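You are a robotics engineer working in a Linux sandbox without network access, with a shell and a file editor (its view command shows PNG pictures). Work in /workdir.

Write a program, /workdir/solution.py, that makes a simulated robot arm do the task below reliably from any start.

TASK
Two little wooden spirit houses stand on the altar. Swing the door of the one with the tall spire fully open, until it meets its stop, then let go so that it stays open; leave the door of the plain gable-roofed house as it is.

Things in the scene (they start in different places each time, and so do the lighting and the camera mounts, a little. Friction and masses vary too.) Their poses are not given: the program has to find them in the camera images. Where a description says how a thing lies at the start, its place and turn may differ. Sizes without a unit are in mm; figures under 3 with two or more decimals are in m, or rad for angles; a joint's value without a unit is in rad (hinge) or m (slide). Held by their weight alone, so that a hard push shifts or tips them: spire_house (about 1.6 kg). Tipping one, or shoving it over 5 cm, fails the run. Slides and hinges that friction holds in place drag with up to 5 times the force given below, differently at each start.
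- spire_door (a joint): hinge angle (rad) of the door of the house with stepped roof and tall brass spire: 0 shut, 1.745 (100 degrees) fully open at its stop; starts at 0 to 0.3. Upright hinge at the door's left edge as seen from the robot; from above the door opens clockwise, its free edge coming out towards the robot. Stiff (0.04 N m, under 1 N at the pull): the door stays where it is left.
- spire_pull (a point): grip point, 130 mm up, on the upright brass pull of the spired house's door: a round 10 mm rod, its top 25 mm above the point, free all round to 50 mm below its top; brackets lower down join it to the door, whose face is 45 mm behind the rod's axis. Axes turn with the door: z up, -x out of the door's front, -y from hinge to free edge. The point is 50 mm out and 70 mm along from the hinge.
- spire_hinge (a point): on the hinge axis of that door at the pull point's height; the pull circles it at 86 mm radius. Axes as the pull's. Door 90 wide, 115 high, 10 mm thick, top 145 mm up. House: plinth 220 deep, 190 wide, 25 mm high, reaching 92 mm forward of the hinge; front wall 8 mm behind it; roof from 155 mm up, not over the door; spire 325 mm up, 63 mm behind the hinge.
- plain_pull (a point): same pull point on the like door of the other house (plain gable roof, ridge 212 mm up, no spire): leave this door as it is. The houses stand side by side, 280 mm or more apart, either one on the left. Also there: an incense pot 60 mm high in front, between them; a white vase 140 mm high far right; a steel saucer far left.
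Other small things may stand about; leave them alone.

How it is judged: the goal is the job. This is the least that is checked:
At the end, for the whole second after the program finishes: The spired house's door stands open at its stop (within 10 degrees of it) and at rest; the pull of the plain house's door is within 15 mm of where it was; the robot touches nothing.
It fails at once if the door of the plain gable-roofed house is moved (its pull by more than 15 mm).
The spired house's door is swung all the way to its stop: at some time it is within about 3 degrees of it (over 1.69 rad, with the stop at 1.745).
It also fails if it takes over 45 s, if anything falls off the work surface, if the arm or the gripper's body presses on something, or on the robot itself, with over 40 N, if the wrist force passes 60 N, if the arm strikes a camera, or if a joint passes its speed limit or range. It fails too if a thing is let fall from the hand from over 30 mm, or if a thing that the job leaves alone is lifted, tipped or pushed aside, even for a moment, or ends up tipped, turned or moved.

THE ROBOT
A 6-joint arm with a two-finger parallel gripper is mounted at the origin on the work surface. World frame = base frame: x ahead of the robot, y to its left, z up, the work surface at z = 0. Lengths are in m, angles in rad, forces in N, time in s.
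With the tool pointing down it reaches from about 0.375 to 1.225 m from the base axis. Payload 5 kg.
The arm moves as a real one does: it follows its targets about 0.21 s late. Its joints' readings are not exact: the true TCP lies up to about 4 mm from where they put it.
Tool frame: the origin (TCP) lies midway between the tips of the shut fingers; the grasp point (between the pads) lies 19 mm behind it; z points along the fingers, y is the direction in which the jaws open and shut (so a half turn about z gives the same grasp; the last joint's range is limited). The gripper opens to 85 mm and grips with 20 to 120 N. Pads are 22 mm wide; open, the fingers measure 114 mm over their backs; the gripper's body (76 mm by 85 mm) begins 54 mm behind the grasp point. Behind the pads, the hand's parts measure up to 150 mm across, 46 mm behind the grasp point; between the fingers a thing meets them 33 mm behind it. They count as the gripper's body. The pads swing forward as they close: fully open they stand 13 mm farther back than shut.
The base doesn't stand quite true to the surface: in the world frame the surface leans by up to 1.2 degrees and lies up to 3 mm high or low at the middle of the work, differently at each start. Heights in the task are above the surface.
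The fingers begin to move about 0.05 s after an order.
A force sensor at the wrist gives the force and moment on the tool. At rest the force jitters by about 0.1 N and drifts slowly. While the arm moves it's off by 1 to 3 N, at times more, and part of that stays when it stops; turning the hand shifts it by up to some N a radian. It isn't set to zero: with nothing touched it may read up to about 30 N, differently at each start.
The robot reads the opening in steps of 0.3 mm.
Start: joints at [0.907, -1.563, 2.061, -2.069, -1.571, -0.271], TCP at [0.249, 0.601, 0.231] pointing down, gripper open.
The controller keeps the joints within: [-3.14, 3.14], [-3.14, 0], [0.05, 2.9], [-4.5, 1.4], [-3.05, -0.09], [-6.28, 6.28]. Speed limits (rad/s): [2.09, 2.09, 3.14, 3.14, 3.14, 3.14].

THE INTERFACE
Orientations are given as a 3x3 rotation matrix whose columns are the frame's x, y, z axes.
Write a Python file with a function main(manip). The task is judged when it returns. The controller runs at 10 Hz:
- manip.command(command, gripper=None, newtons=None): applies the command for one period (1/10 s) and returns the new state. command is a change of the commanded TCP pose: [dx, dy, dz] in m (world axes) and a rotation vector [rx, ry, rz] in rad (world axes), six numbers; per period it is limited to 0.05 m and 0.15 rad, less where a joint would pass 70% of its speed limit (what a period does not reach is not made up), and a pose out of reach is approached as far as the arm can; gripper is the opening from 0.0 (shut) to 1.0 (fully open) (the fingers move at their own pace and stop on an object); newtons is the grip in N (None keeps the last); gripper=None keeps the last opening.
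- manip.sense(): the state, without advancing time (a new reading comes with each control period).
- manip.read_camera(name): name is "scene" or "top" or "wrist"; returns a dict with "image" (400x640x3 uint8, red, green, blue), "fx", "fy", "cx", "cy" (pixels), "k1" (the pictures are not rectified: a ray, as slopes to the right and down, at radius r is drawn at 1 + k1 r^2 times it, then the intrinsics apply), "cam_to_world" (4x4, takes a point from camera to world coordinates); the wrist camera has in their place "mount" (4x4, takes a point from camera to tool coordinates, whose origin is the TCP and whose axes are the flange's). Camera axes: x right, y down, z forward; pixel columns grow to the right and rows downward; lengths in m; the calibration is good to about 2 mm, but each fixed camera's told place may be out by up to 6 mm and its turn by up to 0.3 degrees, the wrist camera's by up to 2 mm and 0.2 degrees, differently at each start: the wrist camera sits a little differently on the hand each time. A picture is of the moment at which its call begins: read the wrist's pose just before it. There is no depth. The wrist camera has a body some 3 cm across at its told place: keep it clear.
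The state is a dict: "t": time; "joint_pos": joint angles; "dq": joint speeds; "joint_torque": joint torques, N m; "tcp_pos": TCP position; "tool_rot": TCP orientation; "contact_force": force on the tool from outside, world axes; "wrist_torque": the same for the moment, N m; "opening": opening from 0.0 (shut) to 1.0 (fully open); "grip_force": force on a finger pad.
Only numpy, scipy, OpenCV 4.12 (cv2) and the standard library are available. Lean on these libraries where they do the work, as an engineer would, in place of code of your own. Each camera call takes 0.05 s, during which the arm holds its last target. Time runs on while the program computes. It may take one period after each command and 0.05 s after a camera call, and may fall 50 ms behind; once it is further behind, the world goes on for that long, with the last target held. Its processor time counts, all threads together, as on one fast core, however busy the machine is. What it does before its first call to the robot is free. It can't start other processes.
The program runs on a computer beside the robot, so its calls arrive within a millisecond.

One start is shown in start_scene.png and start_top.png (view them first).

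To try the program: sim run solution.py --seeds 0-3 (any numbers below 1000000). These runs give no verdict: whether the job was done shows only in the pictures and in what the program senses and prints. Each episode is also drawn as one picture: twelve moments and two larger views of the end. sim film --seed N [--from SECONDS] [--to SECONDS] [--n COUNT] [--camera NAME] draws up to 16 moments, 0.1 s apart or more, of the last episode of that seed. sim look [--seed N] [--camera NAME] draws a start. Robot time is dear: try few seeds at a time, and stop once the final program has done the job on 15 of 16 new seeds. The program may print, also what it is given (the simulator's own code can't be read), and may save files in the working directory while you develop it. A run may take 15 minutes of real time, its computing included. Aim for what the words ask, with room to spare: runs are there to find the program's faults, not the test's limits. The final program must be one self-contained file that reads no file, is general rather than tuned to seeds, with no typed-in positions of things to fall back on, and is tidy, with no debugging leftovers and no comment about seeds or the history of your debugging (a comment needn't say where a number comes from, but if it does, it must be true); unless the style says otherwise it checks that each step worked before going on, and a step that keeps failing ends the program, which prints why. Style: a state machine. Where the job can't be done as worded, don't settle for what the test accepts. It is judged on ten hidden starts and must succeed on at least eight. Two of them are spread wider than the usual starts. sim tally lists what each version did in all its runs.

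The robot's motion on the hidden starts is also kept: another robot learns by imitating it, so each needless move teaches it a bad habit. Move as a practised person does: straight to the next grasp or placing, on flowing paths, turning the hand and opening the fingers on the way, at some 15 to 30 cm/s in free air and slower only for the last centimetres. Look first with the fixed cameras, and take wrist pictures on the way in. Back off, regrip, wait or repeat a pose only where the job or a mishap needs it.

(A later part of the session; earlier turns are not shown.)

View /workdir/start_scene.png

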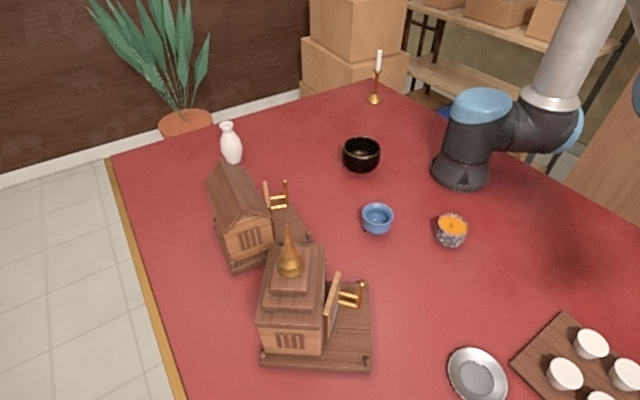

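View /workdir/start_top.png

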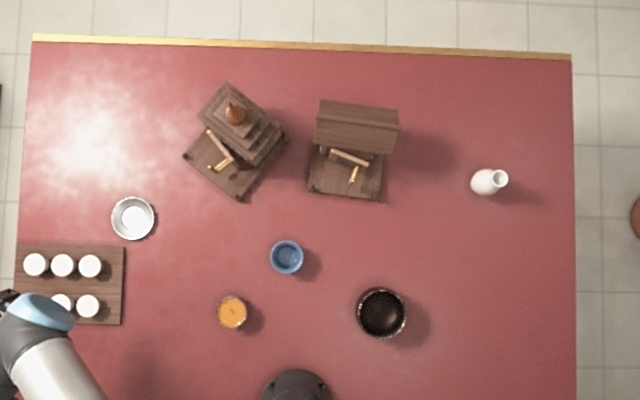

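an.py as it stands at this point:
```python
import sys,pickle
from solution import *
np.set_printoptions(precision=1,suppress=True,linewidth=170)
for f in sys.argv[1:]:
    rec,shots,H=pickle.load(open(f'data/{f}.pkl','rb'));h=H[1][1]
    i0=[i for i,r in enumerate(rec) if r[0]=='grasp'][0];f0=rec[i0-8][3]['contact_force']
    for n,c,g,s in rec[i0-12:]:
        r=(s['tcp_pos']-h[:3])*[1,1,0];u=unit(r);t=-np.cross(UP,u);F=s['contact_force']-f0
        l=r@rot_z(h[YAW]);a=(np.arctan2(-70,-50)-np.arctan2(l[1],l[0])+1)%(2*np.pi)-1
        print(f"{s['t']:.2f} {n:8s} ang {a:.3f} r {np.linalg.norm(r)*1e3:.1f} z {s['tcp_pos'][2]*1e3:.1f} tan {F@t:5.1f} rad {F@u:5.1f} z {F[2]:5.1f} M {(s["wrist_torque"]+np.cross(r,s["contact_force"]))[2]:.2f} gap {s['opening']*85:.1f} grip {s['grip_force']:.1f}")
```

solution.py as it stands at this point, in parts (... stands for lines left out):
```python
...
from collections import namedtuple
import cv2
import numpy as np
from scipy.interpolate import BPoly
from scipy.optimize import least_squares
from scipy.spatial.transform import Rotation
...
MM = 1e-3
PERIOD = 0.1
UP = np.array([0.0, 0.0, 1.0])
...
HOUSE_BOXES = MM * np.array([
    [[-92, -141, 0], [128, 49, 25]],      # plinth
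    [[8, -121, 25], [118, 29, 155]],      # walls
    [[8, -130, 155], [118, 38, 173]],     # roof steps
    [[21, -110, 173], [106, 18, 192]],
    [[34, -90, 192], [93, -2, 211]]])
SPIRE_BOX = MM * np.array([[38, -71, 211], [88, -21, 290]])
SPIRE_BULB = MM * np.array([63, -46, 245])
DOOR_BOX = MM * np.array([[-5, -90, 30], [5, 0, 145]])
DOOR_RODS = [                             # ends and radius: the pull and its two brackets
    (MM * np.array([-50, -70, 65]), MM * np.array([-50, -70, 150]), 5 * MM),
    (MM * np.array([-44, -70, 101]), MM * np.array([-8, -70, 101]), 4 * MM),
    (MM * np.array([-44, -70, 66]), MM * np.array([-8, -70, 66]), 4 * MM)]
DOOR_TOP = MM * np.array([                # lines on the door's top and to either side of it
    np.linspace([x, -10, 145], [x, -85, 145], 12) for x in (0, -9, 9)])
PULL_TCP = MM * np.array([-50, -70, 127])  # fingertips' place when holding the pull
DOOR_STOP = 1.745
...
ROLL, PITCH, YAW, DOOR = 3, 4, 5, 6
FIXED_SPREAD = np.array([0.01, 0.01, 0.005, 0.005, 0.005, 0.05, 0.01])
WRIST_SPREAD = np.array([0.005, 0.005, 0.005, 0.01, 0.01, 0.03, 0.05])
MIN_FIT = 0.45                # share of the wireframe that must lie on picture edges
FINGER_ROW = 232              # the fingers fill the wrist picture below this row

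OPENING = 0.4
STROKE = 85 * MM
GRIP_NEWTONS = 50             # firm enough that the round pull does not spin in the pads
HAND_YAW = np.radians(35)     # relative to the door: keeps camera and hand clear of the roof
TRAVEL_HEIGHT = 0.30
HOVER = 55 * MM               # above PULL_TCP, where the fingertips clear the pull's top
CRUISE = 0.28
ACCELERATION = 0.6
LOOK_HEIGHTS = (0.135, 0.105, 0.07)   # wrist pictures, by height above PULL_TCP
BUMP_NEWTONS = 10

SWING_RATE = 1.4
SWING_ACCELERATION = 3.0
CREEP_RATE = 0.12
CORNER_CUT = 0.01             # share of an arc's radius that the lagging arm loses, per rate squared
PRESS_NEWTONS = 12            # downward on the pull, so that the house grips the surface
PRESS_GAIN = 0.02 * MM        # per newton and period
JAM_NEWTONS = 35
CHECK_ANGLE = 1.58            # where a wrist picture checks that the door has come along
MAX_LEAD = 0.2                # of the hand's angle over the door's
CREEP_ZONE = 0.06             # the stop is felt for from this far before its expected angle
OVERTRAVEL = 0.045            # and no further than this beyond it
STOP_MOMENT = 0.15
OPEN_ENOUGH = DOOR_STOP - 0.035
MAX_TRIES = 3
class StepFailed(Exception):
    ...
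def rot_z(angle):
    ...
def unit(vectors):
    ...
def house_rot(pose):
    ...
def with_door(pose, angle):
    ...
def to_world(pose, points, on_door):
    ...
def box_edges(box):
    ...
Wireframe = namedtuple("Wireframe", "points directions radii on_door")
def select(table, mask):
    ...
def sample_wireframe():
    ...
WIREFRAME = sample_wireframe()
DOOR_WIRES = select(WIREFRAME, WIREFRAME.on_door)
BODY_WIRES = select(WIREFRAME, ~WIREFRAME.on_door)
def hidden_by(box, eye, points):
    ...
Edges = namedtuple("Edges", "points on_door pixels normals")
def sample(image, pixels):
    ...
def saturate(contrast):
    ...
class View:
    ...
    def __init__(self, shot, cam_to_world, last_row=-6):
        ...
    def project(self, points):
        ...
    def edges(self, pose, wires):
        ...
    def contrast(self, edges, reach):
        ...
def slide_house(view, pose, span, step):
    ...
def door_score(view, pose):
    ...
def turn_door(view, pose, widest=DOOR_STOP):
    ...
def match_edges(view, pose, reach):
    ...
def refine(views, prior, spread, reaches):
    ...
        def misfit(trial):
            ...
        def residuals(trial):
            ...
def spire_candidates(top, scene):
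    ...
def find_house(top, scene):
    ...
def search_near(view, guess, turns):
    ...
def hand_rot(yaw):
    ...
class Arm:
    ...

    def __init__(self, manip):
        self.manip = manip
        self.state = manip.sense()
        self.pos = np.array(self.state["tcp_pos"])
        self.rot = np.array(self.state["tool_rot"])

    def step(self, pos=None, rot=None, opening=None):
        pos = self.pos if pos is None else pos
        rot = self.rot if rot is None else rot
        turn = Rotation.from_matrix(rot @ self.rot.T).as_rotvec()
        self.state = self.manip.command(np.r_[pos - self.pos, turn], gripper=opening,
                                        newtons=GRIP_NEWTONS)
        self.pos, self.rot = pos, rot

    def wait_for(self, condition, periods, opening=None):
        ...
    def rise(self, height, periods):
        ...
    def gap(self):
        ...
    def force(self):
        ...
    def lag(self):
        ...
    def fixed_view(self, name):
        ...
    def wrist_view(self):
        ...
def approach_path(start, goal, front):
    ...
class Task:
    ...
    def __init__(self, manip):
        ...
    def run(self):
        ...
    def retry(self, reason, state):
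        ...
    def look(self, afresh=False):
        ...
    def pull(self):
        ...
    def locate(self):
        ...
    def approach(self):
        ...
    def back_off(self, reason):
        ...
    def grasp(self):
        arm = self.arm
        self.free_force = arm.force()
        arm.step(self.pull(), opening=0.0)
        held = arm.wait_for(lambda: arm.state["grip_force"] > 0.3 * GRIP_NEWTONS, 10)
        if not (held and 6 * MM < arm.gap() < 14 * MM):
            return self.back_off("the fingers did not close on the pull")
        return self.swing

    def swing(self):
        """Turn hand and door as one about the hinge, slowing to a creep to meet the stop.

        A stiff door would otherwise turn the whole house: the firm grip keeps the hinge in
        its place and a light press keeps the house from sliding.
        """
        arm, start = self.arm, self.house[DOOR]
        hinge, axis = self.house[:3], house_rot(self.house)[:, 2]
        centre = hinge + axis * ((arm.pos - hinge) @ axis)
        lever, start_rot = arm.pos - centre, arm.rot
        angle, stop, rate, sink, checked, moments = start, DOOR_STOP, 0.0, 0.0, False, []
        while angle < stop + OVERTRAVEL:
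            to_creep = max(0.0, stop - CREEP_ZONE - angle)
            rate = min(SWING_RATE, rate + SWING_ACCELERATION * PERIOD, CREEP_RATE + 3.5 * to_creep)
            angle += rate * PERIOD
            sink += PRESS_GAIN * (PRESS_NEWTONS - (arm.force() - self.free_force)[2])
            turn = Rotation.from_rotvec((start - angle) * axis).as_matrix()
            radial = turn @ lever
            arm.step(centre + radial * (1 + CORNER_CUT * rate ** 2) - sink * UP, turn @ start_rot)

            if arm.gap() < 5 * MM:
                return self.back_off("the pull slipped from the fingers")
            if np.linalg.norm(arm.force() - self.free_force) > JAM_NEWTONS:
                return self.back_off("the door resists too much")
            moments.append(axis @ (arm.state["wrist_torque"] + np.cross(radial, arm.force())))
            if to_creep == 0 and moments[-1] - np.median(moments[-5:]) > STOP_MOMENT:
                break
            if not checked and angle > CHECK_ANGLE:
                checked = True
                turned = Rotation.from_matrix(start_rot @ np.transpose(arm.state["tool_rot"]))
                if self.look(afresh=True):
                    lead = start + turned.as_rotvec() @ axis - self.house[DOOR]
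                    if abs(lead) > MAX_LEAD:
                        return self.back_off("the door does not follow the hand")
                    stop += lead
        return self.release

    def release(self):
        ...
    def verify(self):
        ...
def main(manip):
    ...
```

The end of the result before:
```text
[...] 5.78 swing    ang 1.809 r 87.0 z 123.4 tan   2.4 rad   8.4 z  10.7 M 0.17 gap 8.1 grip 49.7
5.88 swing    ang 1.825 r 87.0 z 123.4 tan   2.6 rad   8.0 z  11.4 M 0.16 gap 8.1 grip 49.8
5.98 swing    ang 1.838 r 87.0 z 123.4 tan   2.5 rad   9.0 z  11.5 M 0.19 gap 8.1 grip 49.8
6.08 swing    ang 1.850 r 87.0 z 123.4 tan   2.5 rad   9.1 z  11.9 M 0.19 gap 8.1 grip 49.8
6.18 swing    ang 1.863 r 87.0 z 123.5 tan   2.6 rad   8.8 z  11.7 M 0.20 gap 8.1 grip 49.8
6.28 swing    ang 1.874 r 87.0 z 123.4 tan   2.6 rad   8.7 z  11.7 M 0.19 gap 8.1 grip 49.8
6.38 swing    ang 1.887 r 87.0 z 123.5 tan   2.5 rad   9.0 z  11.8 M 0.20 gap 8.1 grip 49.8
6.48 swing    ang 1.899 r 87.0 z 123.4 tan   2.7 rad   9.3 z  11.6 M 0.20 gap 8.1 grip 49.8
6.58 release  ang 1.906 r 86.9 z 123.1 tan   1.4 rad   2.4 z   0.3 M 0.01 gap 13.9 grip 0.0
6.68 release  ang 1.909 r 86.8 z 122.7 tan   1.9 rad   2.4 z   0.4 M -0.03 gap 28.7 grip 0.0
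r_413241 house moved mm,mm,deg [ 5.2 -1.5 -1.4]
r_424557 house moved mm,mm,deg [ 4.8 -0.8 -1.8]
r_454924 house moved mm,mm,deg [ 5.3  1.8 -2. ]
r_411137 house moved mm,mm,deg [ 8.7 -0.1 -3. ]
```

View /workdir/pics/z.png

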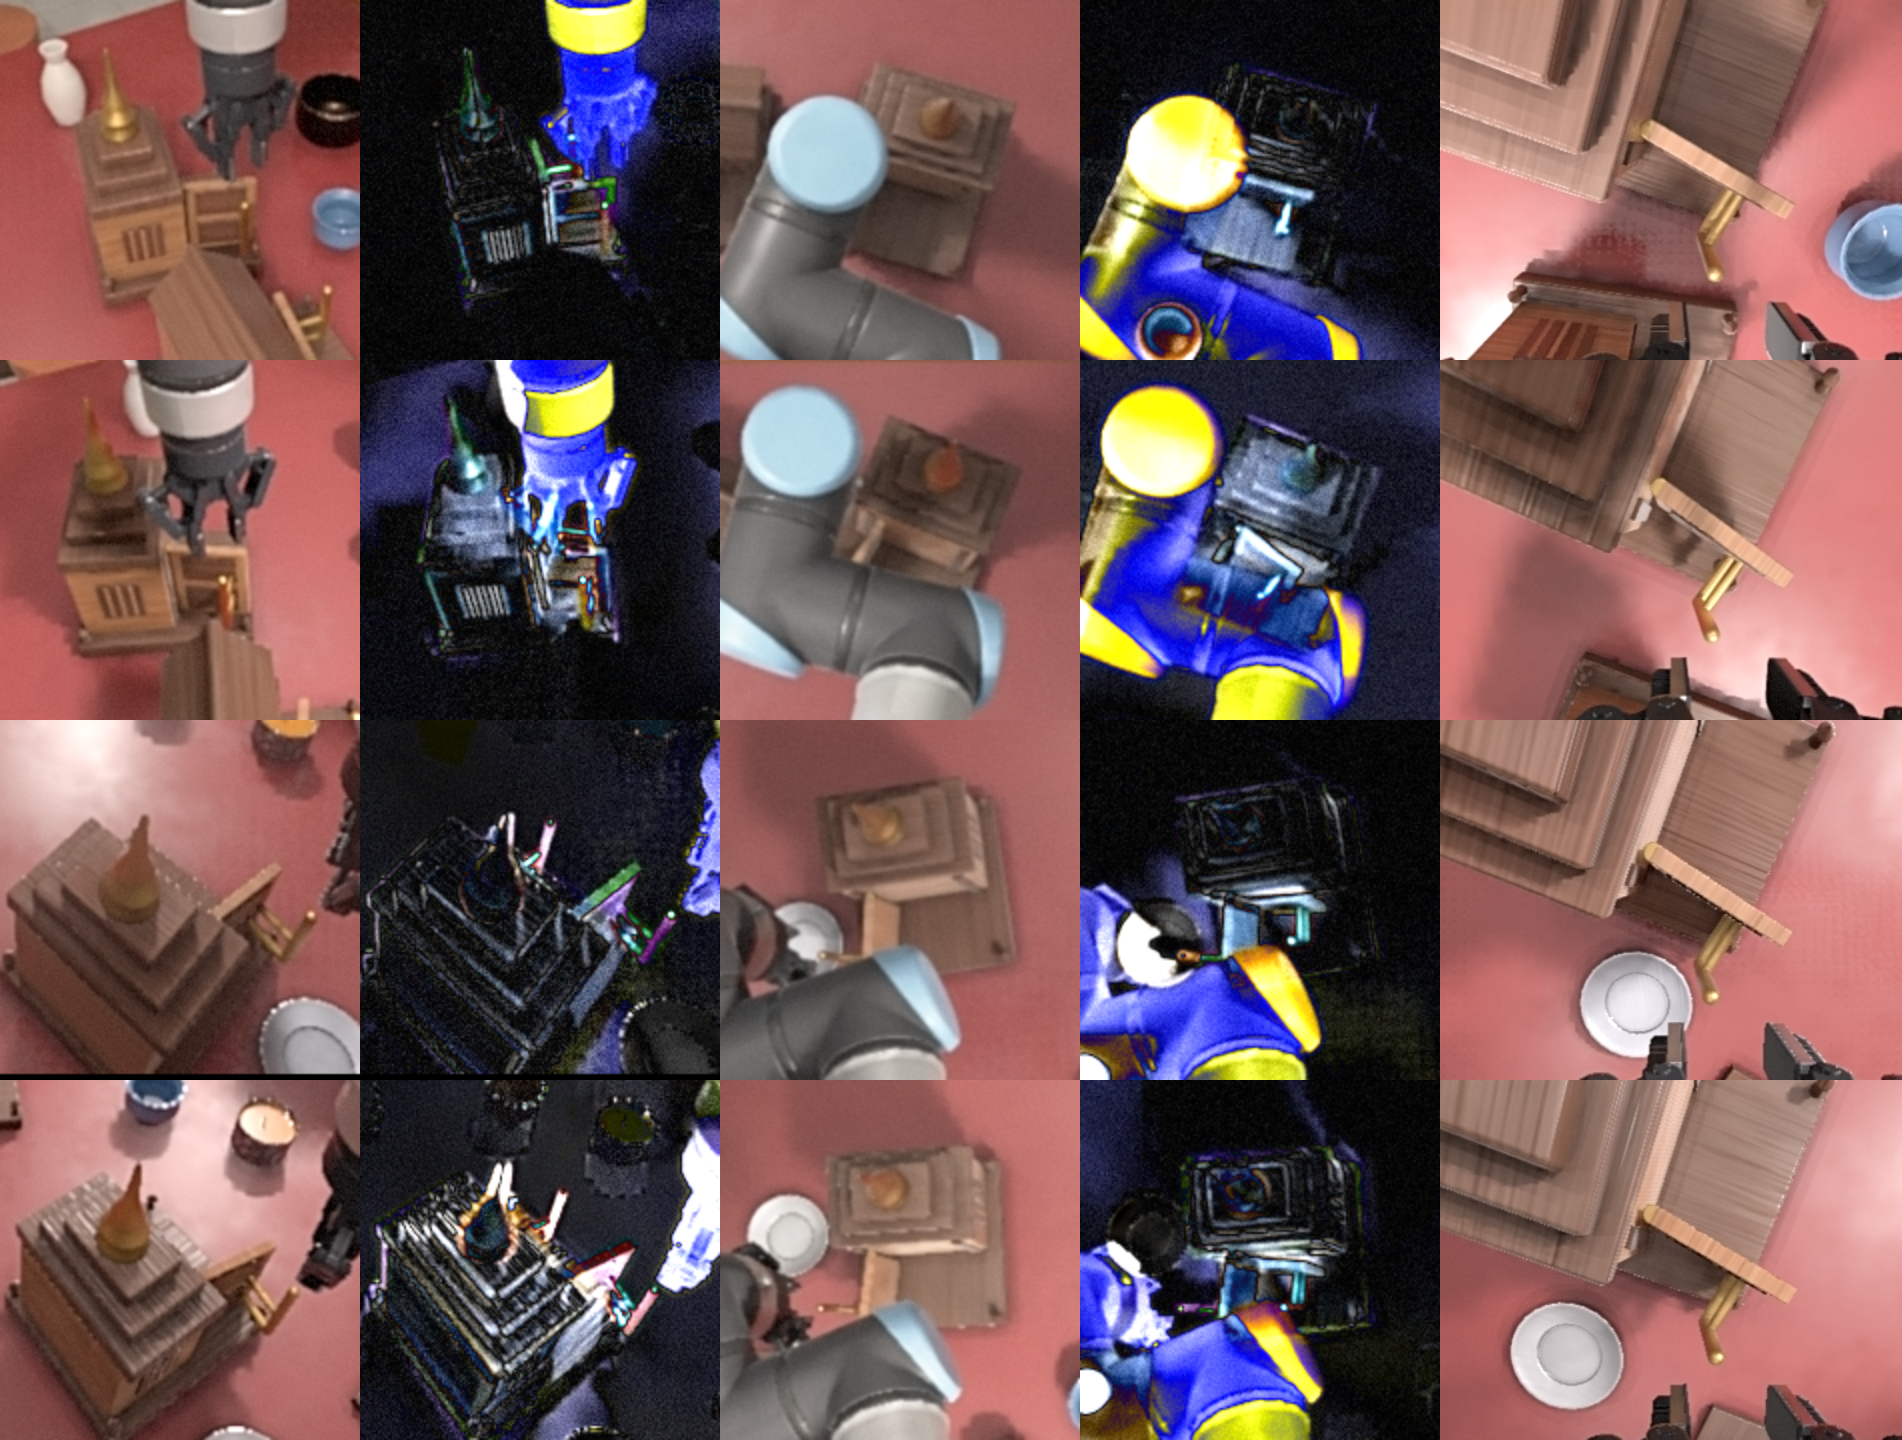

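```bash
cd /workdir; cat > go.sh <<'E'
# usage: go.sh seeds "overrides"
cat solution.py dbg_tail.py > dbg.py; echo "$2" >> dbg.py; sim run dbg.py --seeds $1 > out.txt; grep -v -e 'fit 2' -e drawn -e printed out.txt; L=$(grep -o 'r_[0-9]*$' out.txt)
[ -n "$3" ] && python3 an.py $L | grep -v approach | awk '($2=="grasp"&&$NF>5)||($2=="swing"&&(NR%2==0))||($2=="release"&&$(NF-2)<20)'; python3 mv.py $L
E
bash go.sh 3,11 "PRESS_NEWTONS=2" v
```

```text
seed 3: ran (13.51 s, 0.26 s of it while the program computed)
  peaks (forces smoothed over 0.04 s; joint_speed as a share of its limit): {'wrist_N': 19.8, 'joint_speed': 0.52}
    
       fit 1 [ 0.5781 -0.0966 -0.0013 -0.0007 -0.0037 -0.2205  0.0599] 0.68 [ 0.5102 -0.15    0.1255]  locate end t=0.26
       fit 1 [ 0.5776 -0.0944  0.0015  0.0082 -0.015  -0.2191  0.0409] 0.71 [ 0.5094 -0.1503  0.127 ]
       fit 3 [ 0.5788 -0.0943  0.0017  0.0178 -0.0226 -0.2169  0.0401] 0.71 [ 0.5098 -0.1515  0.1262]  approach end t=4.71  grasp end t=5.01
       fit 1 [ 0.5862 -0.0905  0.0036  0.0137 -0.0238 -0.2363  1.3455] 0.28 [ 0.5137 -0.0414  0.1296]
       fit 1 [ 0.585  -0.0877  0.0024  0.0136 -0.0223 -0.3544  1.1802] 0.77 [ 0.5104 -0.042   0.1284]Trying again: the door does not follow the hand.
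      swing end t=7.56
       fit 1 [ 0.5857 -0.088   0.0033  0.0147 -0.0199 -0.3575  1.3134] 0.71 [ 0.5186 -0.0331  0.1298]
       fit 3 [ 0.5856 -0.0884  0.0023  0.0132 -0.0179 -0.3637  1.3078] 0.75 [ 0.5187 -0.0333  0.1288]  approach end t=8.91  grasp end t=9.21
       fit 1 [ 0.5877 -0.088   0.0023  0.0123 -0.022  -0.3791  1.4592] 0.69 [ 0.5306 -0.0229  0.1288]  swing end t=10.96  release end t=12.06
       fit 1 [ 0.5876 -0.0852  0.0018  0.009  -0.0313 -0.3824  1.7423] 0.45 [ 0.5504 -0.007   0.1284]The door stands open at 99.8 degrees.
      verify end t=12.11log r_413241
seed 11: ran (9.03 s, 0.18 s of it while the program computed)
  peaks (forces smoothed over 0.04 s; joint_speed as a share of its limit): {'wrist_N': 16.86, 'joint_speed': 0.52}
    
       fit 1 [ 0.5001  0.3152 -0.0018  0.0001 -0.0013  0.1215  0.1782] 0.76 [0.4461 0.2481 0.1251]  locate end t=0.28
       fit 1 [ 0.5097  0.3129 -0.0014  0.0005 -0.0052  0.1109  0.1929] 0.71 [0.4534 0.2472 0.1253]
       fit 3 [ 0.5104  0.3137 -0.003  -0.0005 -0.0097  0.1117  0.195 ] 0.68 [0.4536 0.2481 0.1235]  approach end t=3.43  grasp end t=3.73
       fit 1 [ 0.5132  0.3218 -0.0021  0.0025 -0.0057  0.0771  1.2926] 0.62 [0.4295 0.3441 0.1244]  swing end t=6.48  release end t=7.58
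       fit 1 [ 0.5152  0.3192 -0.0022 -0.0014 -0.0031  0.0517  1.7484] 0.69 [0.4517 0.3778 0.1245]The door stands open at 100.2 degrees.
      verify end t=7.63log r_411137
2 run
5.01 grasp    ang 0.036 r 89.6 z 127.2 tan   3.1 rad   2.7 z  11.8 M -0.00 gap 7.8 grip 49.6
5.11 swing    ang 0.034 r 89.5 z 127.2 tan   2.0 rad   3.3 z  13.3 M 0.12 gap 7.8 grip 49.7
5.31 swing    ang 0.079 r 89.6 z 127.2 tan  -2.1 rad   0.4 z   6.2 M 0.48 gap 7.8 grip 49.0
5.51 swing    ang 0.228 r 89.6 z 127.3 tan  -2.2 rad   0.4 z   1.3 M 0.45 gap 7.8 grip 48.7
5.71 swing    ang 0.466 r 89.5 z 127.3 tan  -0.9 rad   0.6 z  -0.0 M 0.32 gap 7.8 grip 48.7
5.91 swing    ang 0.732 r 89.0 z 127.5 tan  -0.6 rad   1.2 z  -3.2 M 0.33 gap 7.8 grip 48.6
6.11 swing    ang 1.003 r 88.4 z 127.7 tan  -0.6 rad   0.5 z  -3.2 M 0.36 gap 7.8 grip 48.6
6.31 swing    ang 1.274 r 87.7 z 128.0 tan   0.7 rad   2.7 z  -5.2 M 0.27 gap 7.8 grip 48.6
6.66 swing    ang 1.542 r 86.7 z 128.5 tan  -1.2 rad   1.2 z  -0.4 M 0.02 gap 13.9 grip 0.0
6.86 swing    ang 1.563 r 86.5 z 128.9 tan  -1.7 rad   0.8 z  -0.8 M 0.06 gap 33.9 grip 0.0
7.06 swing    ang 1.566 r 86.5 z 135.4 tan  -1.5 rad   0.3 z  -0.9 M 0.05 gap 33.9 grip 0.0
7.26 swing    ang 1.568 r 86.3 z 156.2 tan  -1.6 rad   0.5 z  -1.1 M 0.06 gap 33.9 grip 0.0
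7.46 swing    ang 1.570 r 86.1 z 183.6 tan  -1.8 rad   0.8 z  -0.2 M 0.09 gap 33.9 grip 0.0
9.21 grasp    ang 1.529 r 85.4 z 129.8 tan  -3.4 rad   7.9 z  16.2 M 0.20 gap 7.8 grip 49.4
9.41 swing    ang 1.545 r 85.3 z 129.8 tan  -4.6 rad   7.0 z  16.2 M 0.32 gap 7.8 grip 49.4
9.61 swing    ang 1.637 r 86.0 z 130.1 tan  -4.2 rad  -1.2 z   3.6 M 0.28 gap 7.8 grip 48.8
9.86 swing    ang 1.795 r 87.3 z 130.5 tan  -2.9 rad  -0.0 z   0.2 M 0.23 gap 7.8 grip 48.7
10.06 swing    ang 1.874 r 87.9 z 130.6 tan  -3.2 rad   4.3 z   2.7 M 0.23 gap 7.8 grip 49.1
10.26 swing    ang 1.922 r 88.2 z 130.7 tan  -3.1 rad   2.5 z   2.2 M 0.23 gap 7.8 grip 49.0
10.46 swing    ang 1.950 r 88.4 z 130.8 tan  -3.6 rad   2.9 z   1.6 M 0.26 gap 7.8 grip 49.0
10.66 swing    ang 1.974 r 88.5 z 130.9 tan  -3.2 rad   2.7 z   1.0 M 0.24 gap 7.8 grip 48.9
10.86 swing    ang 1.998 r 88.7 z 130.9 tan  -2.8 rad   2.9 z   0.9 M 0.19 gap 7.8 grip 48.9
11.06 release  ang 2.020 r 88.8 z 130.9 tan  -2.3 rad   0.2 z  -0.0 M 0.01 gap 13.6 grip 0.0
3.73 grasp    ang 0.203 r 86.6 z 124.2 tan   1.6 rad   6.7 z  13.8 M -0.50 gap 8.1 grip 50.0
3.83 swing    ang 0.202 r 86.6 z 124.2 tan   0.4 rad   6.8 z  14.5 M -0.39 gap 8.1 grip 50.1
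4.03 swing    ang 0.249 r 86.6 z 124.3 tan  -1.7 rad   4.3 z   9.0 M -0.19 gap 8.1 grip 49.4
4.23 swing    ang 0.401 r 87.0 z 124.2 tan  -0.9 rad   2.9 z   4.1 M -0.24 gap 8.1 grip 49.0
4.43 swing    ang 0.643 r 87.4 z 124.1 tan   0.2 rad   1.7 z   1.5 M -0.26 gap 8.1 grip 48.8
4.63 swing    ang 0.913 r 87.5 z 123.9 tan   1.3 rad   2.5 z  -1.1 M -0.21 gap 8.1 grip 48.7
4.83 swing    ang 1.187 r 87.6 z 123.8 tan   2.4 rad   2.6 z  -3.2 M -0.13 gap 8.1 grip 48.6
5.03 swing    ang 1.435 r 87.5 z 123.7 tan   2.9 rad   3.1 z  -2.3 M -0.01 gap 8.1 grip 48.7
5.28 swing    ang 1.619 r 87.4 z 123.7 tan   3.3 rad   4.9 z   0.7 M 0.05 gap 8.1 grip 49.0
5.48 swing    ang 1.736 r 87.3 z 123.7 tan   4.0 rad   5.5 z   0.5 M 0.03 gap 8.1 grip 49.0
5.68 swing    ang 1.804 r 87.1 z 123.7 tan   3.3 rad   6.0 z   0.9 M 0.13 gap 8.1 grip 49.1
5.88 swing    ang 1.839 r 87.1 z 123.7 tan   3.3 rad   5.5 z   1.8 M 0.14 gap 8.1 grip 49.1
6.08 swing    ang 1.864 r 87.1 z 123.6 tan   3.2 rad   6.5 z   2.1 M 0.16 gap 8.1 grip 49.1
6.28 swing    ang 1.888 r 87.1 z 123.6 tan   3.2 rad   6.2 z   1.9 M 0.16 gap 8.1 grip 49.1
6.48 swing    ang 1.912 r 87.0 z 123.6 tan   3.3 rad   6.7 z   1.7 M 0.17 gap 8.1 grip 49.1
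6.58 release  ang 1.922 r 86.9 z 123.5 tan   1.5 rad   2.4 z   0.4 M 0.00 gap 13.9 grip 0.0
r_413241 house moved mm,mm,deg [ 9.9  0.1 -4.5]
r_411137 house moved mm,mm,deg [ 8.9  0.1 -4.7]
```

```bash
cd /workdir; python3 - <<'E'
s=open('solution.py').read()
def rep(a,b):
    global s
    assert s.count(a)==1,a
    s=s.replace(a,b)
rep("GRIP_NEWTONS = 50             # firm enough that the round pull does not spin in the pads","""CLOSE_NEWTONS = 40
GRIP_NEWTONS = 110            # firm, or the round pull spins in the pads
GRIP_RAMP = 25                # newtons per period""")
rep("def step(self, pos=None, rot=None, opening=None):","def step(self, pos=None, rot=None, opening=None, newtons=None):")
rep('''gripper=opening,
                                        newtons=GRIP_NEWTONS)''','gripper=opening, newtons=newtons)')
rep("opening=0.0)","opening=0.0, newtons=CLOSE_NEWTONS)")
rep("0.3 * GRIP_NEWTONS","0.5 * CLOSE_NEWTONS")
rep('''            arm.step(centre + radial * (1 + CORNER_CUT * rate ** 2) - sink * UP, turn @ start_rot)
''','''            arm.step(centre + radial * (1 + CORNER_CUT * rate ** 2) - sink * UP, turn @ start_rot,
                     newtons=min(GRIP_NEWTONS, CLOSE_NEWTONS + GRIP_RAMP * (len(moments) + 1)))
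''')
rep("arm.gap() < 5 * MM","arm.gap() < 3 * MM")
open('solution.py','w').write(s)
E
bash go.sh 3,11 "PRESS_NEWTONS=15" v
```

```text
seed 3: ran (10.31 s, 0.16 s of it while the program computed)
  peaks (forces smoothed over 0.04 s; joint_speed as a share of its limit): {'wrist_N': 16.11, 'joint_speed': 0.52}
    
       fit 1 [ 0.5781 -0.0966 -0.0013 -0.0007 -0.0037 -0.2205  0.0599] 0.68 [ 0.5102 -0.15    0.1255]  locate end t=0.26
       fit 1 [ 0.5776 -0.0944  0.0015  0.0082 -0.015  -0.2191  0.0409] 0.71 [ 0.5094 -0.1503  0.127 ]
       fit 3 [ 0.5788 -0.0943  0.0017  0.0178 -0.0226 -0.2169  0.0401] 0.71 [ 0.5098 -0.1515  0.1262]  approach end t=4.71  grasp end t=5.01
       fit 1 [ 0.5818 -0.0924  0.0016  0.0155 -0.0202 -0.2442  1.3568] 0.79 [ 0.5108 -0.0423  0.128 ]  swing end t=7.76  release end t=8.86
       fit 1 [ 0.583  -0.0932  0.0025  0.0104 -0.0185 -0.2416  1.767 ] 0.66 [ 0.5384 -0.0196  0.1294]The door stands open at 101.2 degrees.
      verify end t=8.91log r_413241
seed 11: ran (9.03 s, 0.18 s of it while the program computed)
  peaks (forces smoothed over 0.04 s; joint_speed as a share of its limit): {'wrist_N': 18.59, 'joint_speed': 0.52}
    
       fit 1 [ 0.5001  0.3152 -0.0018  0.0001 -0.0013  0.1215  0.1782] 0.76 [0.4461 0.2481 0.1251]  locate end t=0.28
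       fit 1 [ 0.5097  0.3129 -0.0014  0.0005 -0.0052  0.1109  0.1929] 0.71 [0.4534 0.2472 0.1253]
       fit 3 [ 0.5104  0.3137 -0.003  -0.0005 -0.0097  0.1117  0.195 ] 0.68 [0.4536 0.2481 0.1235]  approach end t=3.43  grasp end t=3.73
       fit 1 [ 0.5137  0.3193 -0.0017 -0.0039 -0.0086  0.0822  1.3202] 0.74 [0.4301 0.3442 0.1245]  swing end t=6.48  release end t=7.58
       fit 1 [ 0.5156  0.3179 -0.0022 -0.0084 -0.0061  0.0744  1.7577] 0.7 [0.4509 0.3765 0.124 ]The door stands open at 100.7 degrees.
      verify end t=7.63log r_411137
2 run
5.01 grasp    ang 0.037 r 89.6 z 127.2 tan   3.0 rad   2.5 z  11.4 M -0.00 gap 8.4 grip 40.2
5.11 swing    ang 0.034 r 89.5 z 127.2 tan   2.2 rad   3.6 z  14.3 M 0.11 gap 7.5 grip 64.5
5.31 swing    ang 0.075 r 89.5 z 127.3 tan  -1.5 rad   3.0 z  13.3 M 0.48 gap 6.1 grip 108.3
5.51 swing    ang 0.221 r 89.6 z 127.2 tan  -1.5 rad   6.8 z  13.8 M 0.46 gap 6.1 grip 108.4
5.71 swing    ang 0.458 r 89.2 z 127.2 tan  -0.4 rad   6.5 z  14.6 M 0.34 gap 6.1 grip 108.3
5.91 swing    ang 0.726 r 88.5 z 127.4 tan  -1.4 rad   7.1 z  11.9 M 0.38 gap 6.1 grip 108.1
6.11 swing    ang 1.000 r 87.8 z 127.6 tan  -2.2 rad   5.4 z  11.0 M 0.42 gap 6.1 grip 108.0
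6.31 swing    ang 1.274 r 87.1 z 127.9 tan  -1.6 rad   6.0 z   7.0 M 0.33 gap 6.1 grip 107.9
6.56 swing    ang 1.513 r 86.2 z 128.4 tan  -1.9 rad   6.0 z   9.2 M 0.32 gap 6.1 grip 108.2
6.76 swing    ang 1.624 r 85.8 z 128.5 tan  -1.2 rad   6.7 z  10.8 M 0.25 gap 6.1 grip 108.4
6.96 swing    ang 1.695 r 85.4 z 128.6 tan  -1.8 rad   7.2 z  12.6 M 0.30 gap 6.1 grip 108.6
7.16 swing    ang 1.733 r 85.3 z 128.6 tan  -2.2 rad   7.1 z  13.5 M 0.32 gap 6.1 grip 108.7
7.36 swing    ang 1.759 r 85.3 z 128.6 tan  -2.4 rad   7.4 z  13.5 M 0.35 gap 6.1 grip 108.8
7.56 swing    ang 1.784 r 85.2 z 128.7 tan  -2.2 rad   7.1 z  13.7 M 0.33 gap 6.1 grip 108.8
7.76 swing    ang 1.809 r 85.1 z 128.7 tan  -2.5 rad   7.3 z  13.9 M 0.34 gap 6.1 grip 108.8
7.86 release  ang 1.817 r 85.0 z 128.5 tan  -2.2 rad   0.5 z  -0.4 M 0.06 gap 11.9 grip 0.0
3.73 grasp    ang 0.203 r 86.6 z 124.2 tan   1.6 rad   6.2 z  13.1 M -0.50 gap 8.4 grip 40.1
3.93 swing    ang 0.213 r 86.4 z 124.3 tan  -1.4 rad   6.5 z  15.0 M -0.21 gap 7.0 grip 88.3
4.13 swing    ang 0.308 r 86.5 z 124.2 tan  -1.3 rad   7.8 z  15.6 M -0.19 gap 6.4 grip 108.4
4.33 swing    ang 0.512 r 86.7 z 124.1 tan  -1.2 rad   7.5 z  16.2 M -0.14 gap 6.4 grip 108.4
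4.53 swing    ang 0.777 r 86.9 z 123.9 tan   0.8 rad   7.5 z  15.9 M -0.21 gap 6.4 grip 108.3
4.73 swing    ang 1.052 r 87.0 z 123.8 tan   1.7 rad   7.5 z  11.6 M -0.15 gap 6.1 grip 108.0
4.93 swing    ang 1.325 r 87.2 z 123.7 tan   2.3 rad   6.2 z   9.0 M -0.04 gap 6.1 grip 107.9
5.18 swing    ang 1.559 r 87.1 z 123.6 tan   3.3 rad   8.2 z  11.4 M 0.01 gap 6.1 grip 108.2
5.38 swing    ang 1.682 r 87.1 z 123.6 tan   3.2 rad   8.3 z  12.2 M 0.08 gap 6.1 grip 108.3
5.58 swing    ang 1.765 r 87.0 z 123.6 tan   2.9 rad   8.8 z  13.1 M 0.14 gap 6.1 grip 108.4
5.78 swing    ang 1.808 r 87.0 z 123.5 tan   2.7 rad   9.0 z  13.6 M 0.18 gap 6.1 grip 108.5
5.98 swing    ang 1.837 r 87.0 z 123.5 tan   2.8 rad   9.6 z  14.4 M 0.19 gap 6.1 grip 108.5
6.18 swing    ang 1.862 r 86.9 z 123.6 tan   2.8 rad   9.5 z  14.7 M 0.21 gap 6.1 grip 108.6
6.38 swing    ang 1.886 r 86.9 z 123.6 tan   2.8 rad   9.6 z  14.7 M 0.21 gap 6.1 grip 108.6
6.58 release  ang 1.904 r 86.8 z 123.2 tan   1.8 rad   2.7 z   0.4 M -0.03 gap 12.2 grip 0.0
r_413241 house moved mm,mm,deg [ 5.4 -1.6 -1.4]
r_411137 house moved mm,mm,deg [ 8.8 -0.3 -3. ]
```

```bash
cd /workdir; python3 - <<'E'
s=open('solution.py').read()
def rep(a,b):
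    global s
    assert s.count(a)==1,a
    s=s.replace(a,b)
rep("""CLOSE_NEWTONS = 40
GRIP_NEWTONS = 110            # firm, or the round pull spins in the pads
GRIP_RAMP = 25                # newtons per period""","GRIP_NEWTONS = 50             # firm, or the round pull spins in the pads\nLEAN = 0\nTWIST = 0")
rep("newtons=CLOSE_NEWTONS","newtons=GRIP_NEWTONS")
rep("0.5 * CLOSE_NEWTONS","0.4 * GRIP_NEWTONS")
rep('''            arm.step(centre + radial * (1 + CORNER_CUT * rate ** 2) - sink * UP, turn @ start_rot,
                     newtons=min(GRIP_NEWTONS, CLOSE_NEWTONS + GRIP_RAMP * (len(moments) + 1)))
''','''            arm.step(centre + radial * (1 + CORNER_CUT * rate ** 2) + LEAN * unit(radial) - sink * UP,
                     rot_z(-TWIST * (angle - start)) @ turn @ start_rot)
''')
rep("start + turned.as_rotvec() @ axis -","start + turned.as_rotvec() @ axis / (1 + TWIST) -")
rep("PRESS_NEWTONS = 12","PRESS_NEWTONS = 15")
open('solution.py','w').write(s)
E
bash go.sh 3,11 "LEAN=0.002" v | grep -v 'locate'; bash go.sh 3,11 "TWIST=0.1" v | grep -v locate
```

```text
seed 3: ran (10.31 s, 0.16 s of it while the program computed)
  peaks (forces smoothed over 0.04 s; joint_speed as a share of its limit): {'wrist_N': 16.9, 'joint_speed': 0.52}
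    
       fit 1 [ 0.5776 -0.0944  0.0015  0.0082 -0.015  -0.2191  0.0409] 0.71 [ 0.5094 -0.1503  0.127 ]
       fit 3 [ 0.5788 -0.0943  0.0017  0.0178 -0.0226 -0.2169  0.0401] 0.71 [ 0.5098 -0.1515  0.1262]  approach end t=4.71  grasp end t=5.01
       fit 1 [ 0.5793 -0.0925  0.0021  0.0188 -0.0225 -0.2292  1.3963] 0.8 [ 0.5093 -0.0411  0.1286]  swing end t=7.76  release end t=8.86
       fit 1 [ 0.581  -0.0919  0.0018  0.0149 -0.0228 -0.2301  1.7654] 0.71 [ 0.5349 -0.0194  0.1289]The door stands open at 101.2 degrees.
      verify end t=8.91log r_413241
seed 11: ran (8.93 s, 0.18 s of it while the program computed)
  peaks (forces smoothed over 0.04 s; joint_speed as a share of its limit): {'wrist_N': 23.52, 'joint_speed': 0.52}
    
       fit 1 [ 0.5097  0.3129 -0.0014  0.0005 -0.0052  0.1109  0.1929] 0.71 [0.4534 0.2472 0.1253]
       fit 3 [ 0.5104  0.3137 -0.003  -0.0005 -0.0097  0.1117  0.195 ] 0.68 [0.4536 0.2481 0.1235]  approach end t=3.43  grasp end t=3.73
       fit 1 [ 0.5118  0.3181 -0.001  -0.0083 -0.0107  0.0944  1.3473] 0.76 [0.4283 0.3448 0.1249]  swing end t=6.38  release end t=7.48
       fit 1 [ 0.5137  0.3174 -0.0009 -0.0142 -0.011   0.0868  1.7522] 0.73 [0.4473 0.3756 0.1245]The door stands open at 100.4 degrees.
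      verify end t=7.53log r_411137
2 run
5.01 grasp    ang 0.036 r 89.6 z 127.2 tan   3.1 rad   2.7 z  11.8 M -0.00 gap 7.8 grip 49.6
5.11 swing    ang 0.034 r 89.6 z 127.2 tan   1.7 rad   1.3 z  12.8 M 0.14 gap 7.8 grip 49.7
5.31 swing    ang 0.078 r 90.6 z 127.1 tan  -1.7 rad  -5.5 z   8.9 M 0.48 gap 7.8 grip 49.3
5.51 swing    ang 0.223 r 91.1 z 127.0 tan  -1.7 rad  -4.3 z   8.4 M 0.44 gap 7.8 grip 49.3
5.71 swing    ang 0.459 r 90.9 z 126.9 tan  -1.0 rad   4.5 z  14.5 M 0.34 gap 7.8 grip 49.7
5.91 swing    ang 0.725 r 90.3 z 127.1 tan  -2.2 rad   8.0 z  14.9 M 0.39 gap 7.8 grip 49.9
6.11 swing    ang 1.000 r 89.6 z 127.3 tan  -3.3 rad   6.0 z  13.2 M 0.43 gap 7.8 grip 49.7
6.31 swing    ang 1.274 r 88.9 z 127.7 tan  -2.9 rad   5.7 z   7.7 M 0.33 gap 7.8 grip 49.2
6.56 swing    ang 1.513 r 88.2 z 128.2 tan  -3.5 rad   5.7 z   9.5 M 0.31 gap 7.8 grip 49.4
6.76 swing    ang 1.611 r 87.8 z 128.2 tan  -2.8 rad   6.6 z  11.6 M 0.26 gap 7.8 grip 49.6
6.96 swing    ang 1.668 r 87.5 z 128.4 tan  -3.5 rad   7.2 z  13.4 M 0.31 gap 7.8 grip 49.8
7.16 swing    ang 1.701 r 87.5 z 128.4 tan  -3.9 rad   7.1 z  14.0 M 0.33 gap 7.8 grip 49.9
7.36 swing    ang 1.727 r 87.4 z 128.4 tan  -4.0 rad   7.3 z  13.7 M 0.35 gap 7.8 grip 49.9
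7.56 swing    ang 1.751 r 87.3 z 128.4 tan  -3.8 rad   7.0 z  13.9 M 0.33 gap 7.8 grip 49.9
7.76 swing    ang 1.774 r 86.9 z 128.5 tan  -5.4 rad   1.7 z  10.6 M 0.46 gap 7.8 grip 49.5
7.86 release  ang 1.784 r 87.1 z 128.3 tan  -2.4 rad   0.4 z  -0.5 M 0.08 gap 13.9 grip 0.0
3.73 grasp    ang 0.203 r 86.6 z 124.2 tan   1.6 rad   6.7 z  13.8 M -0.50 gap 8.1 grip 50.0
3.93 swing    ang 0.214 r 87.0 z 124.3 tan  -1.2 rad  -4.6 z   5.4 M -0.24 gap 8.1 grip 49.1
4.13 swing    ang 0.310 r 87.9 z 124.1 tan  -1.1 rad  -3.6 z   6.4 M -0.23 gap 8.1 grip 49.3
4.33 swing    ang 0.512 r 88.4 z 123.8 tan  -1.8 rad  10.3 z  21.8 M -0.14 gap 8.1 grip 50.9
4.53 swing    ang 0.776 r 88.5 z 123.6 tan   0.1 rad   9.2 z  21.6 M -0.22 gap 8.1 grip 50.9
4.73 swing    ang 1.053 r 88.8 z 123.5 tan   0.6 rad   8.7 z  15.1 M -0.15 gap 8.1 grip 50.2
4.93 swing    ang 1.325 r 89.1 z 123.5 tan   1.1 rad   6.7 z  10.4 M -0.05 gap 8.1 grip 49.7
5.18 swing    ang 1.558 r 89.1 z 123.4 tan   2.0 rad   8.4 z  11.6 M -0.01 gap 8.1 grip 49.8
5.38 swing    ang 1.671 r 89.1 z 123.4 tan   1.9 rad   8.5 z  12.4 M 0.06 gap 8.1 grip 49.9
5.58 swing    ang 1.746 r 89.0 z 123.4 tan   1.6 rad   9.0 z  13.3 M 0.12 gap 8.1 grip 50.0
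5.78 swing    ang 1.784 r 89.0 z 123.3 tan   1.4 rad   9.2 z  13.7 M 0.15 gap 8.1 grip 50.0
5.98 swing    ang 1.812 r 89.0 z 123.3 tan   1.5 rad   9.8 z  14.5 M 0.17 gap 8.1 grip 50.1
6.18 swing    ang 1.837 r 89.0 z 123.4 tan   1.5 rad   9.7 z  14.7 M 0.18 gap 8.1 grip 50.2
6.38 swing    ang 1.861 r 89.0 z 123.4 tan  -0.5 rad   9.3 z  15.2 M 0.35 gap 8.1 grip 50.2
6.48 release  ang 1.867 r 88.8 z 123.0 tan   1.6 rad   2.5 z  -0.1 M -0.03 gap 13.9 grip 0.0
r_413241 house moved mm,mm,deg [ 2.4 -1.1 -0.6]
r_411137 house moved mm,mm,deg [ 6.   0.  -2.1]
seed 3: ran (10.21 s, 0.16 s of it while the program computed)
  peaks (forces smoothed over 0.04 s; joint_speed as a share of its limit): {'wrist_N': 16.17, 'joint_speed': 0.55}
    
       fit 1 [ 0.5776 -0.0944  0.0015  0.0082 -0.015  -0.2191  0.0409] 0.71 [ 0.5094 -0.1503  0.127 ]
       fit 3 [ 0.5788 -0.0943  0.0017  0.0178 -0.0226 -0.2169  0.0401] 0.71 [ 0.5098 -0.1515  0.1262]  approach end t=4.71  grasp end t=5.01
       fit 1 [ 0.5811 -0.0936  0.002   0.0139 -0.0216 -0.2392  1.3782] 0.77 [ 0.5108 -0.0422  0.1282]  swing end t=7.66  release end t=8.76
       fit 1 [ 0.5804 -0.095   0.0042  0.0024 -0.0168 -0.2296  1.7532] 0.75 [ 0.5341 -0.0214  0.1306]The door stands open at 100.5 degrees.
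      verify end t=8.81log r_413241
seed 11: ran (8.93 s, 0.18 s of it while the program computed)
  peaks (forces smoothed over 0.04 s; joint_speed as a share of its limit): {'wrist_N': 17.53, 'joint_speed': 0.55}
    
       fit 1 [ 0.5097  0.3129 -0.0014  0.0005 -0.0052  0.1109  0.1929] 0.71 [0.4534 0.2472 0.1253]
       fit 3 [ 0.5104  0.3137 -0.003  -0.0005 -0.0097  0.1117  0.195 ] 0.68 [0.4536 0.2481 0.1235]  approach end t=3.43  grasp end t=3.73
       fit 1 [ 0.5129  0.3175 -0.0018 -0.0042 -0.0076  0.0868  1.3476] 0.67 [0.43   0.3443 0.1244]  swing end t=6.38  release end t=7.48
       fit 1 [ 0.5133  0.3168 -0.001  -0.0104 -0.0069  0.0888  1.7475] 0.76 [0.4471 0.3741 0.125 ]The door stands open at 100.1 degrees.
      verify end t=7.53log r_411137
2 run
5.01 grasp    ang 0.036 r 89.6 z 127.2 tan   3.1 rad   2.7 z  11.8 M -0.00 gap 7.8 grip 49.6
5.11 swing    ang 0.034 r 89.5 z 127.2 tan   2.1 rad   3.4 z  13.7 M 0.11 gap 7.8 grip 49.8
5.31 swing    ang 0.077 r 89.5 z 127.1 tan  -1.6 rad   2.1 z  11.0 M 0.48 gap 7.8 grip 49.5
5.51 swing    ang 0.222 r 89.6 z 127.0 tan  -1.0 rad   5.8 z  12.4 M 0.45 gap 7.8 grip 49.7
5.71 swing    ang 0.460 r 89.2 z 127.0 tan   0.8 rad   6.6 z  14.9 M 0.34 gap 7.8 grip 49.8
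5.91 swing    ang 0.727 r 88.5 z 127.2 tan   0.6 rad   7.3 z  12.4 M 0.38 gap 7.8 grip 49.7
6.11 swing    ang 1.002 r 87.9 z 127.4 tan   0.4 rad   5.4 z  10.9 M 0.41 gap 7.8 grip 49.4
6.31 swing    ang 1.276 r 87.2 z 127.8 tan   1.6 rad   5.7 z   5.9 M 0.31 gap 7.8 grip 49.0
6.56 swing    ang 1.514 r 86.3 z 128.2 tan   1.8 rad   4.5 z   6.3 M 0.28 gap 7.8 grip 49.0
6.76 swing    ang 1.607 r 85.9 z 128.2 tan  -2.0 rad   8.4 z  13.1 M 0.28 gap 7.8 grip 50.0
6.96 swing    ang 1.662 r 85.5 z 128.3 tan  -2.4 rad   7.6 z  14.0 M 0.32 gap 7.8 grip 50.1
7.16 swing    ang 1.693 r 85.5 z 128.3 tan  -2.7 rad   7.4 z  14.2 M 0.34 gap 7.8 grip 50.2
7.36 swing    ang 1.719 r 85.4 z 128.4 tan  -2.6 rad   7.5 z  13.6 M 0.36 gap 7.8 grip 50.1
7.56 swing    ang 1.743 r 85.3 z 128.4 tan  -2.4 rad   7.2 z  13.6 M 0.34 gap 7.8 grip 50.1
7.76 release  ang 1.764 r 85.3 z 128.2 tan  -2.5 rad   0.7 z  -0.5 M 0.08 gap 13.9 grip 0.0
3.73 grasp    ang 0.203 r 86.6 z 124.2 tan   1.6 rad   6.7 z  13.8 M -0.50 gap 8.1 grip 50.0
3.83 swing    ang 0.202 r 86.6 z 124.2 tan   0.5 rad   6.9 z  14.9 M -0.40 gap 8.1 grip 50.1
4.03 swing    ang 0.248 r 86.5 z 124.2 tan  -1.4 rad   6.0 z  14.3 M -0.19 gap 8.1 grip 50.0
4.23 swing    ang 0.399 r 86.7 z 124.0 tan   0.1 rad   6.4 z  15.1 M -0.23 gap 8.1 grip 50.2
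4.43 swing    ang 0.643 r 86.8 z 123.8 tan   1.8 rad   6.3 z  15.8 M -0.24 gap 8.1 grip 50.3
4.63 swing    ang 0.916 r 87.0 z 123.6 tan   3.4 rad   7.1 z  12.9 M -0.19 gap 8.1 grip 49.9
4.83 swing    ang 1.192 r 87.1 z 123.5 tan   4.7 rad   5.9 z   8.3 M -0.11 gap 8.1 grip 49.5
5.03 swing    ang 1.442 r 87.1 z 123.5 tan   5.4 rad   4.7 z   7.1 M -0.01 gap 8.1 grip 49.3
5.28 swing    ang 1.616 r 86.9 z 123.4 tan   1.6 rad   6.8 z  14.2 M 0.01 gap 8.1 grip 50.0
5.48 swing    ang 1.705 r 87.0 z 123.4 tan   2.4 rad   9.6 z  15.9 M 0.02 gap 8.1 grip 50.3
5.68 swing    ang 1.754 r 87.0 z 123.4 tan   2.0 rad   9.8 z  15.3 M 0.11 gap 8.1 grip 50.2
5.88 swing    ang 1.782 r 87.0 z 123.4 tan   2.2 rad   9.0 z  15.1 M 0.11 gap 8.1 grip 50.1
6.08 swing    ang 1.807 r 87.0 z 123.4 tan   2.3 rad   9.8 z  14.8 M 0.13 gap 8.1 grip 50.1
6.28 swing    ang 1.831 r 87.0 z 123.4 tan   2.5 rad   9.4 z  14.4 M 0.13 gap 8.1 grip 50.1
6.48 release  ang 1.850 r 86.9 z 123.0 tan   1.8 rad   2.5 z  -0.1 M -0.06 gap 13.9 grip 0.0
r_413241 house moved mm,mm,deg [ 2.8 -1.6 -0.6]
r_411137 house moved mm,mm,deg [ 5.9 -1.6 -1.9]
```

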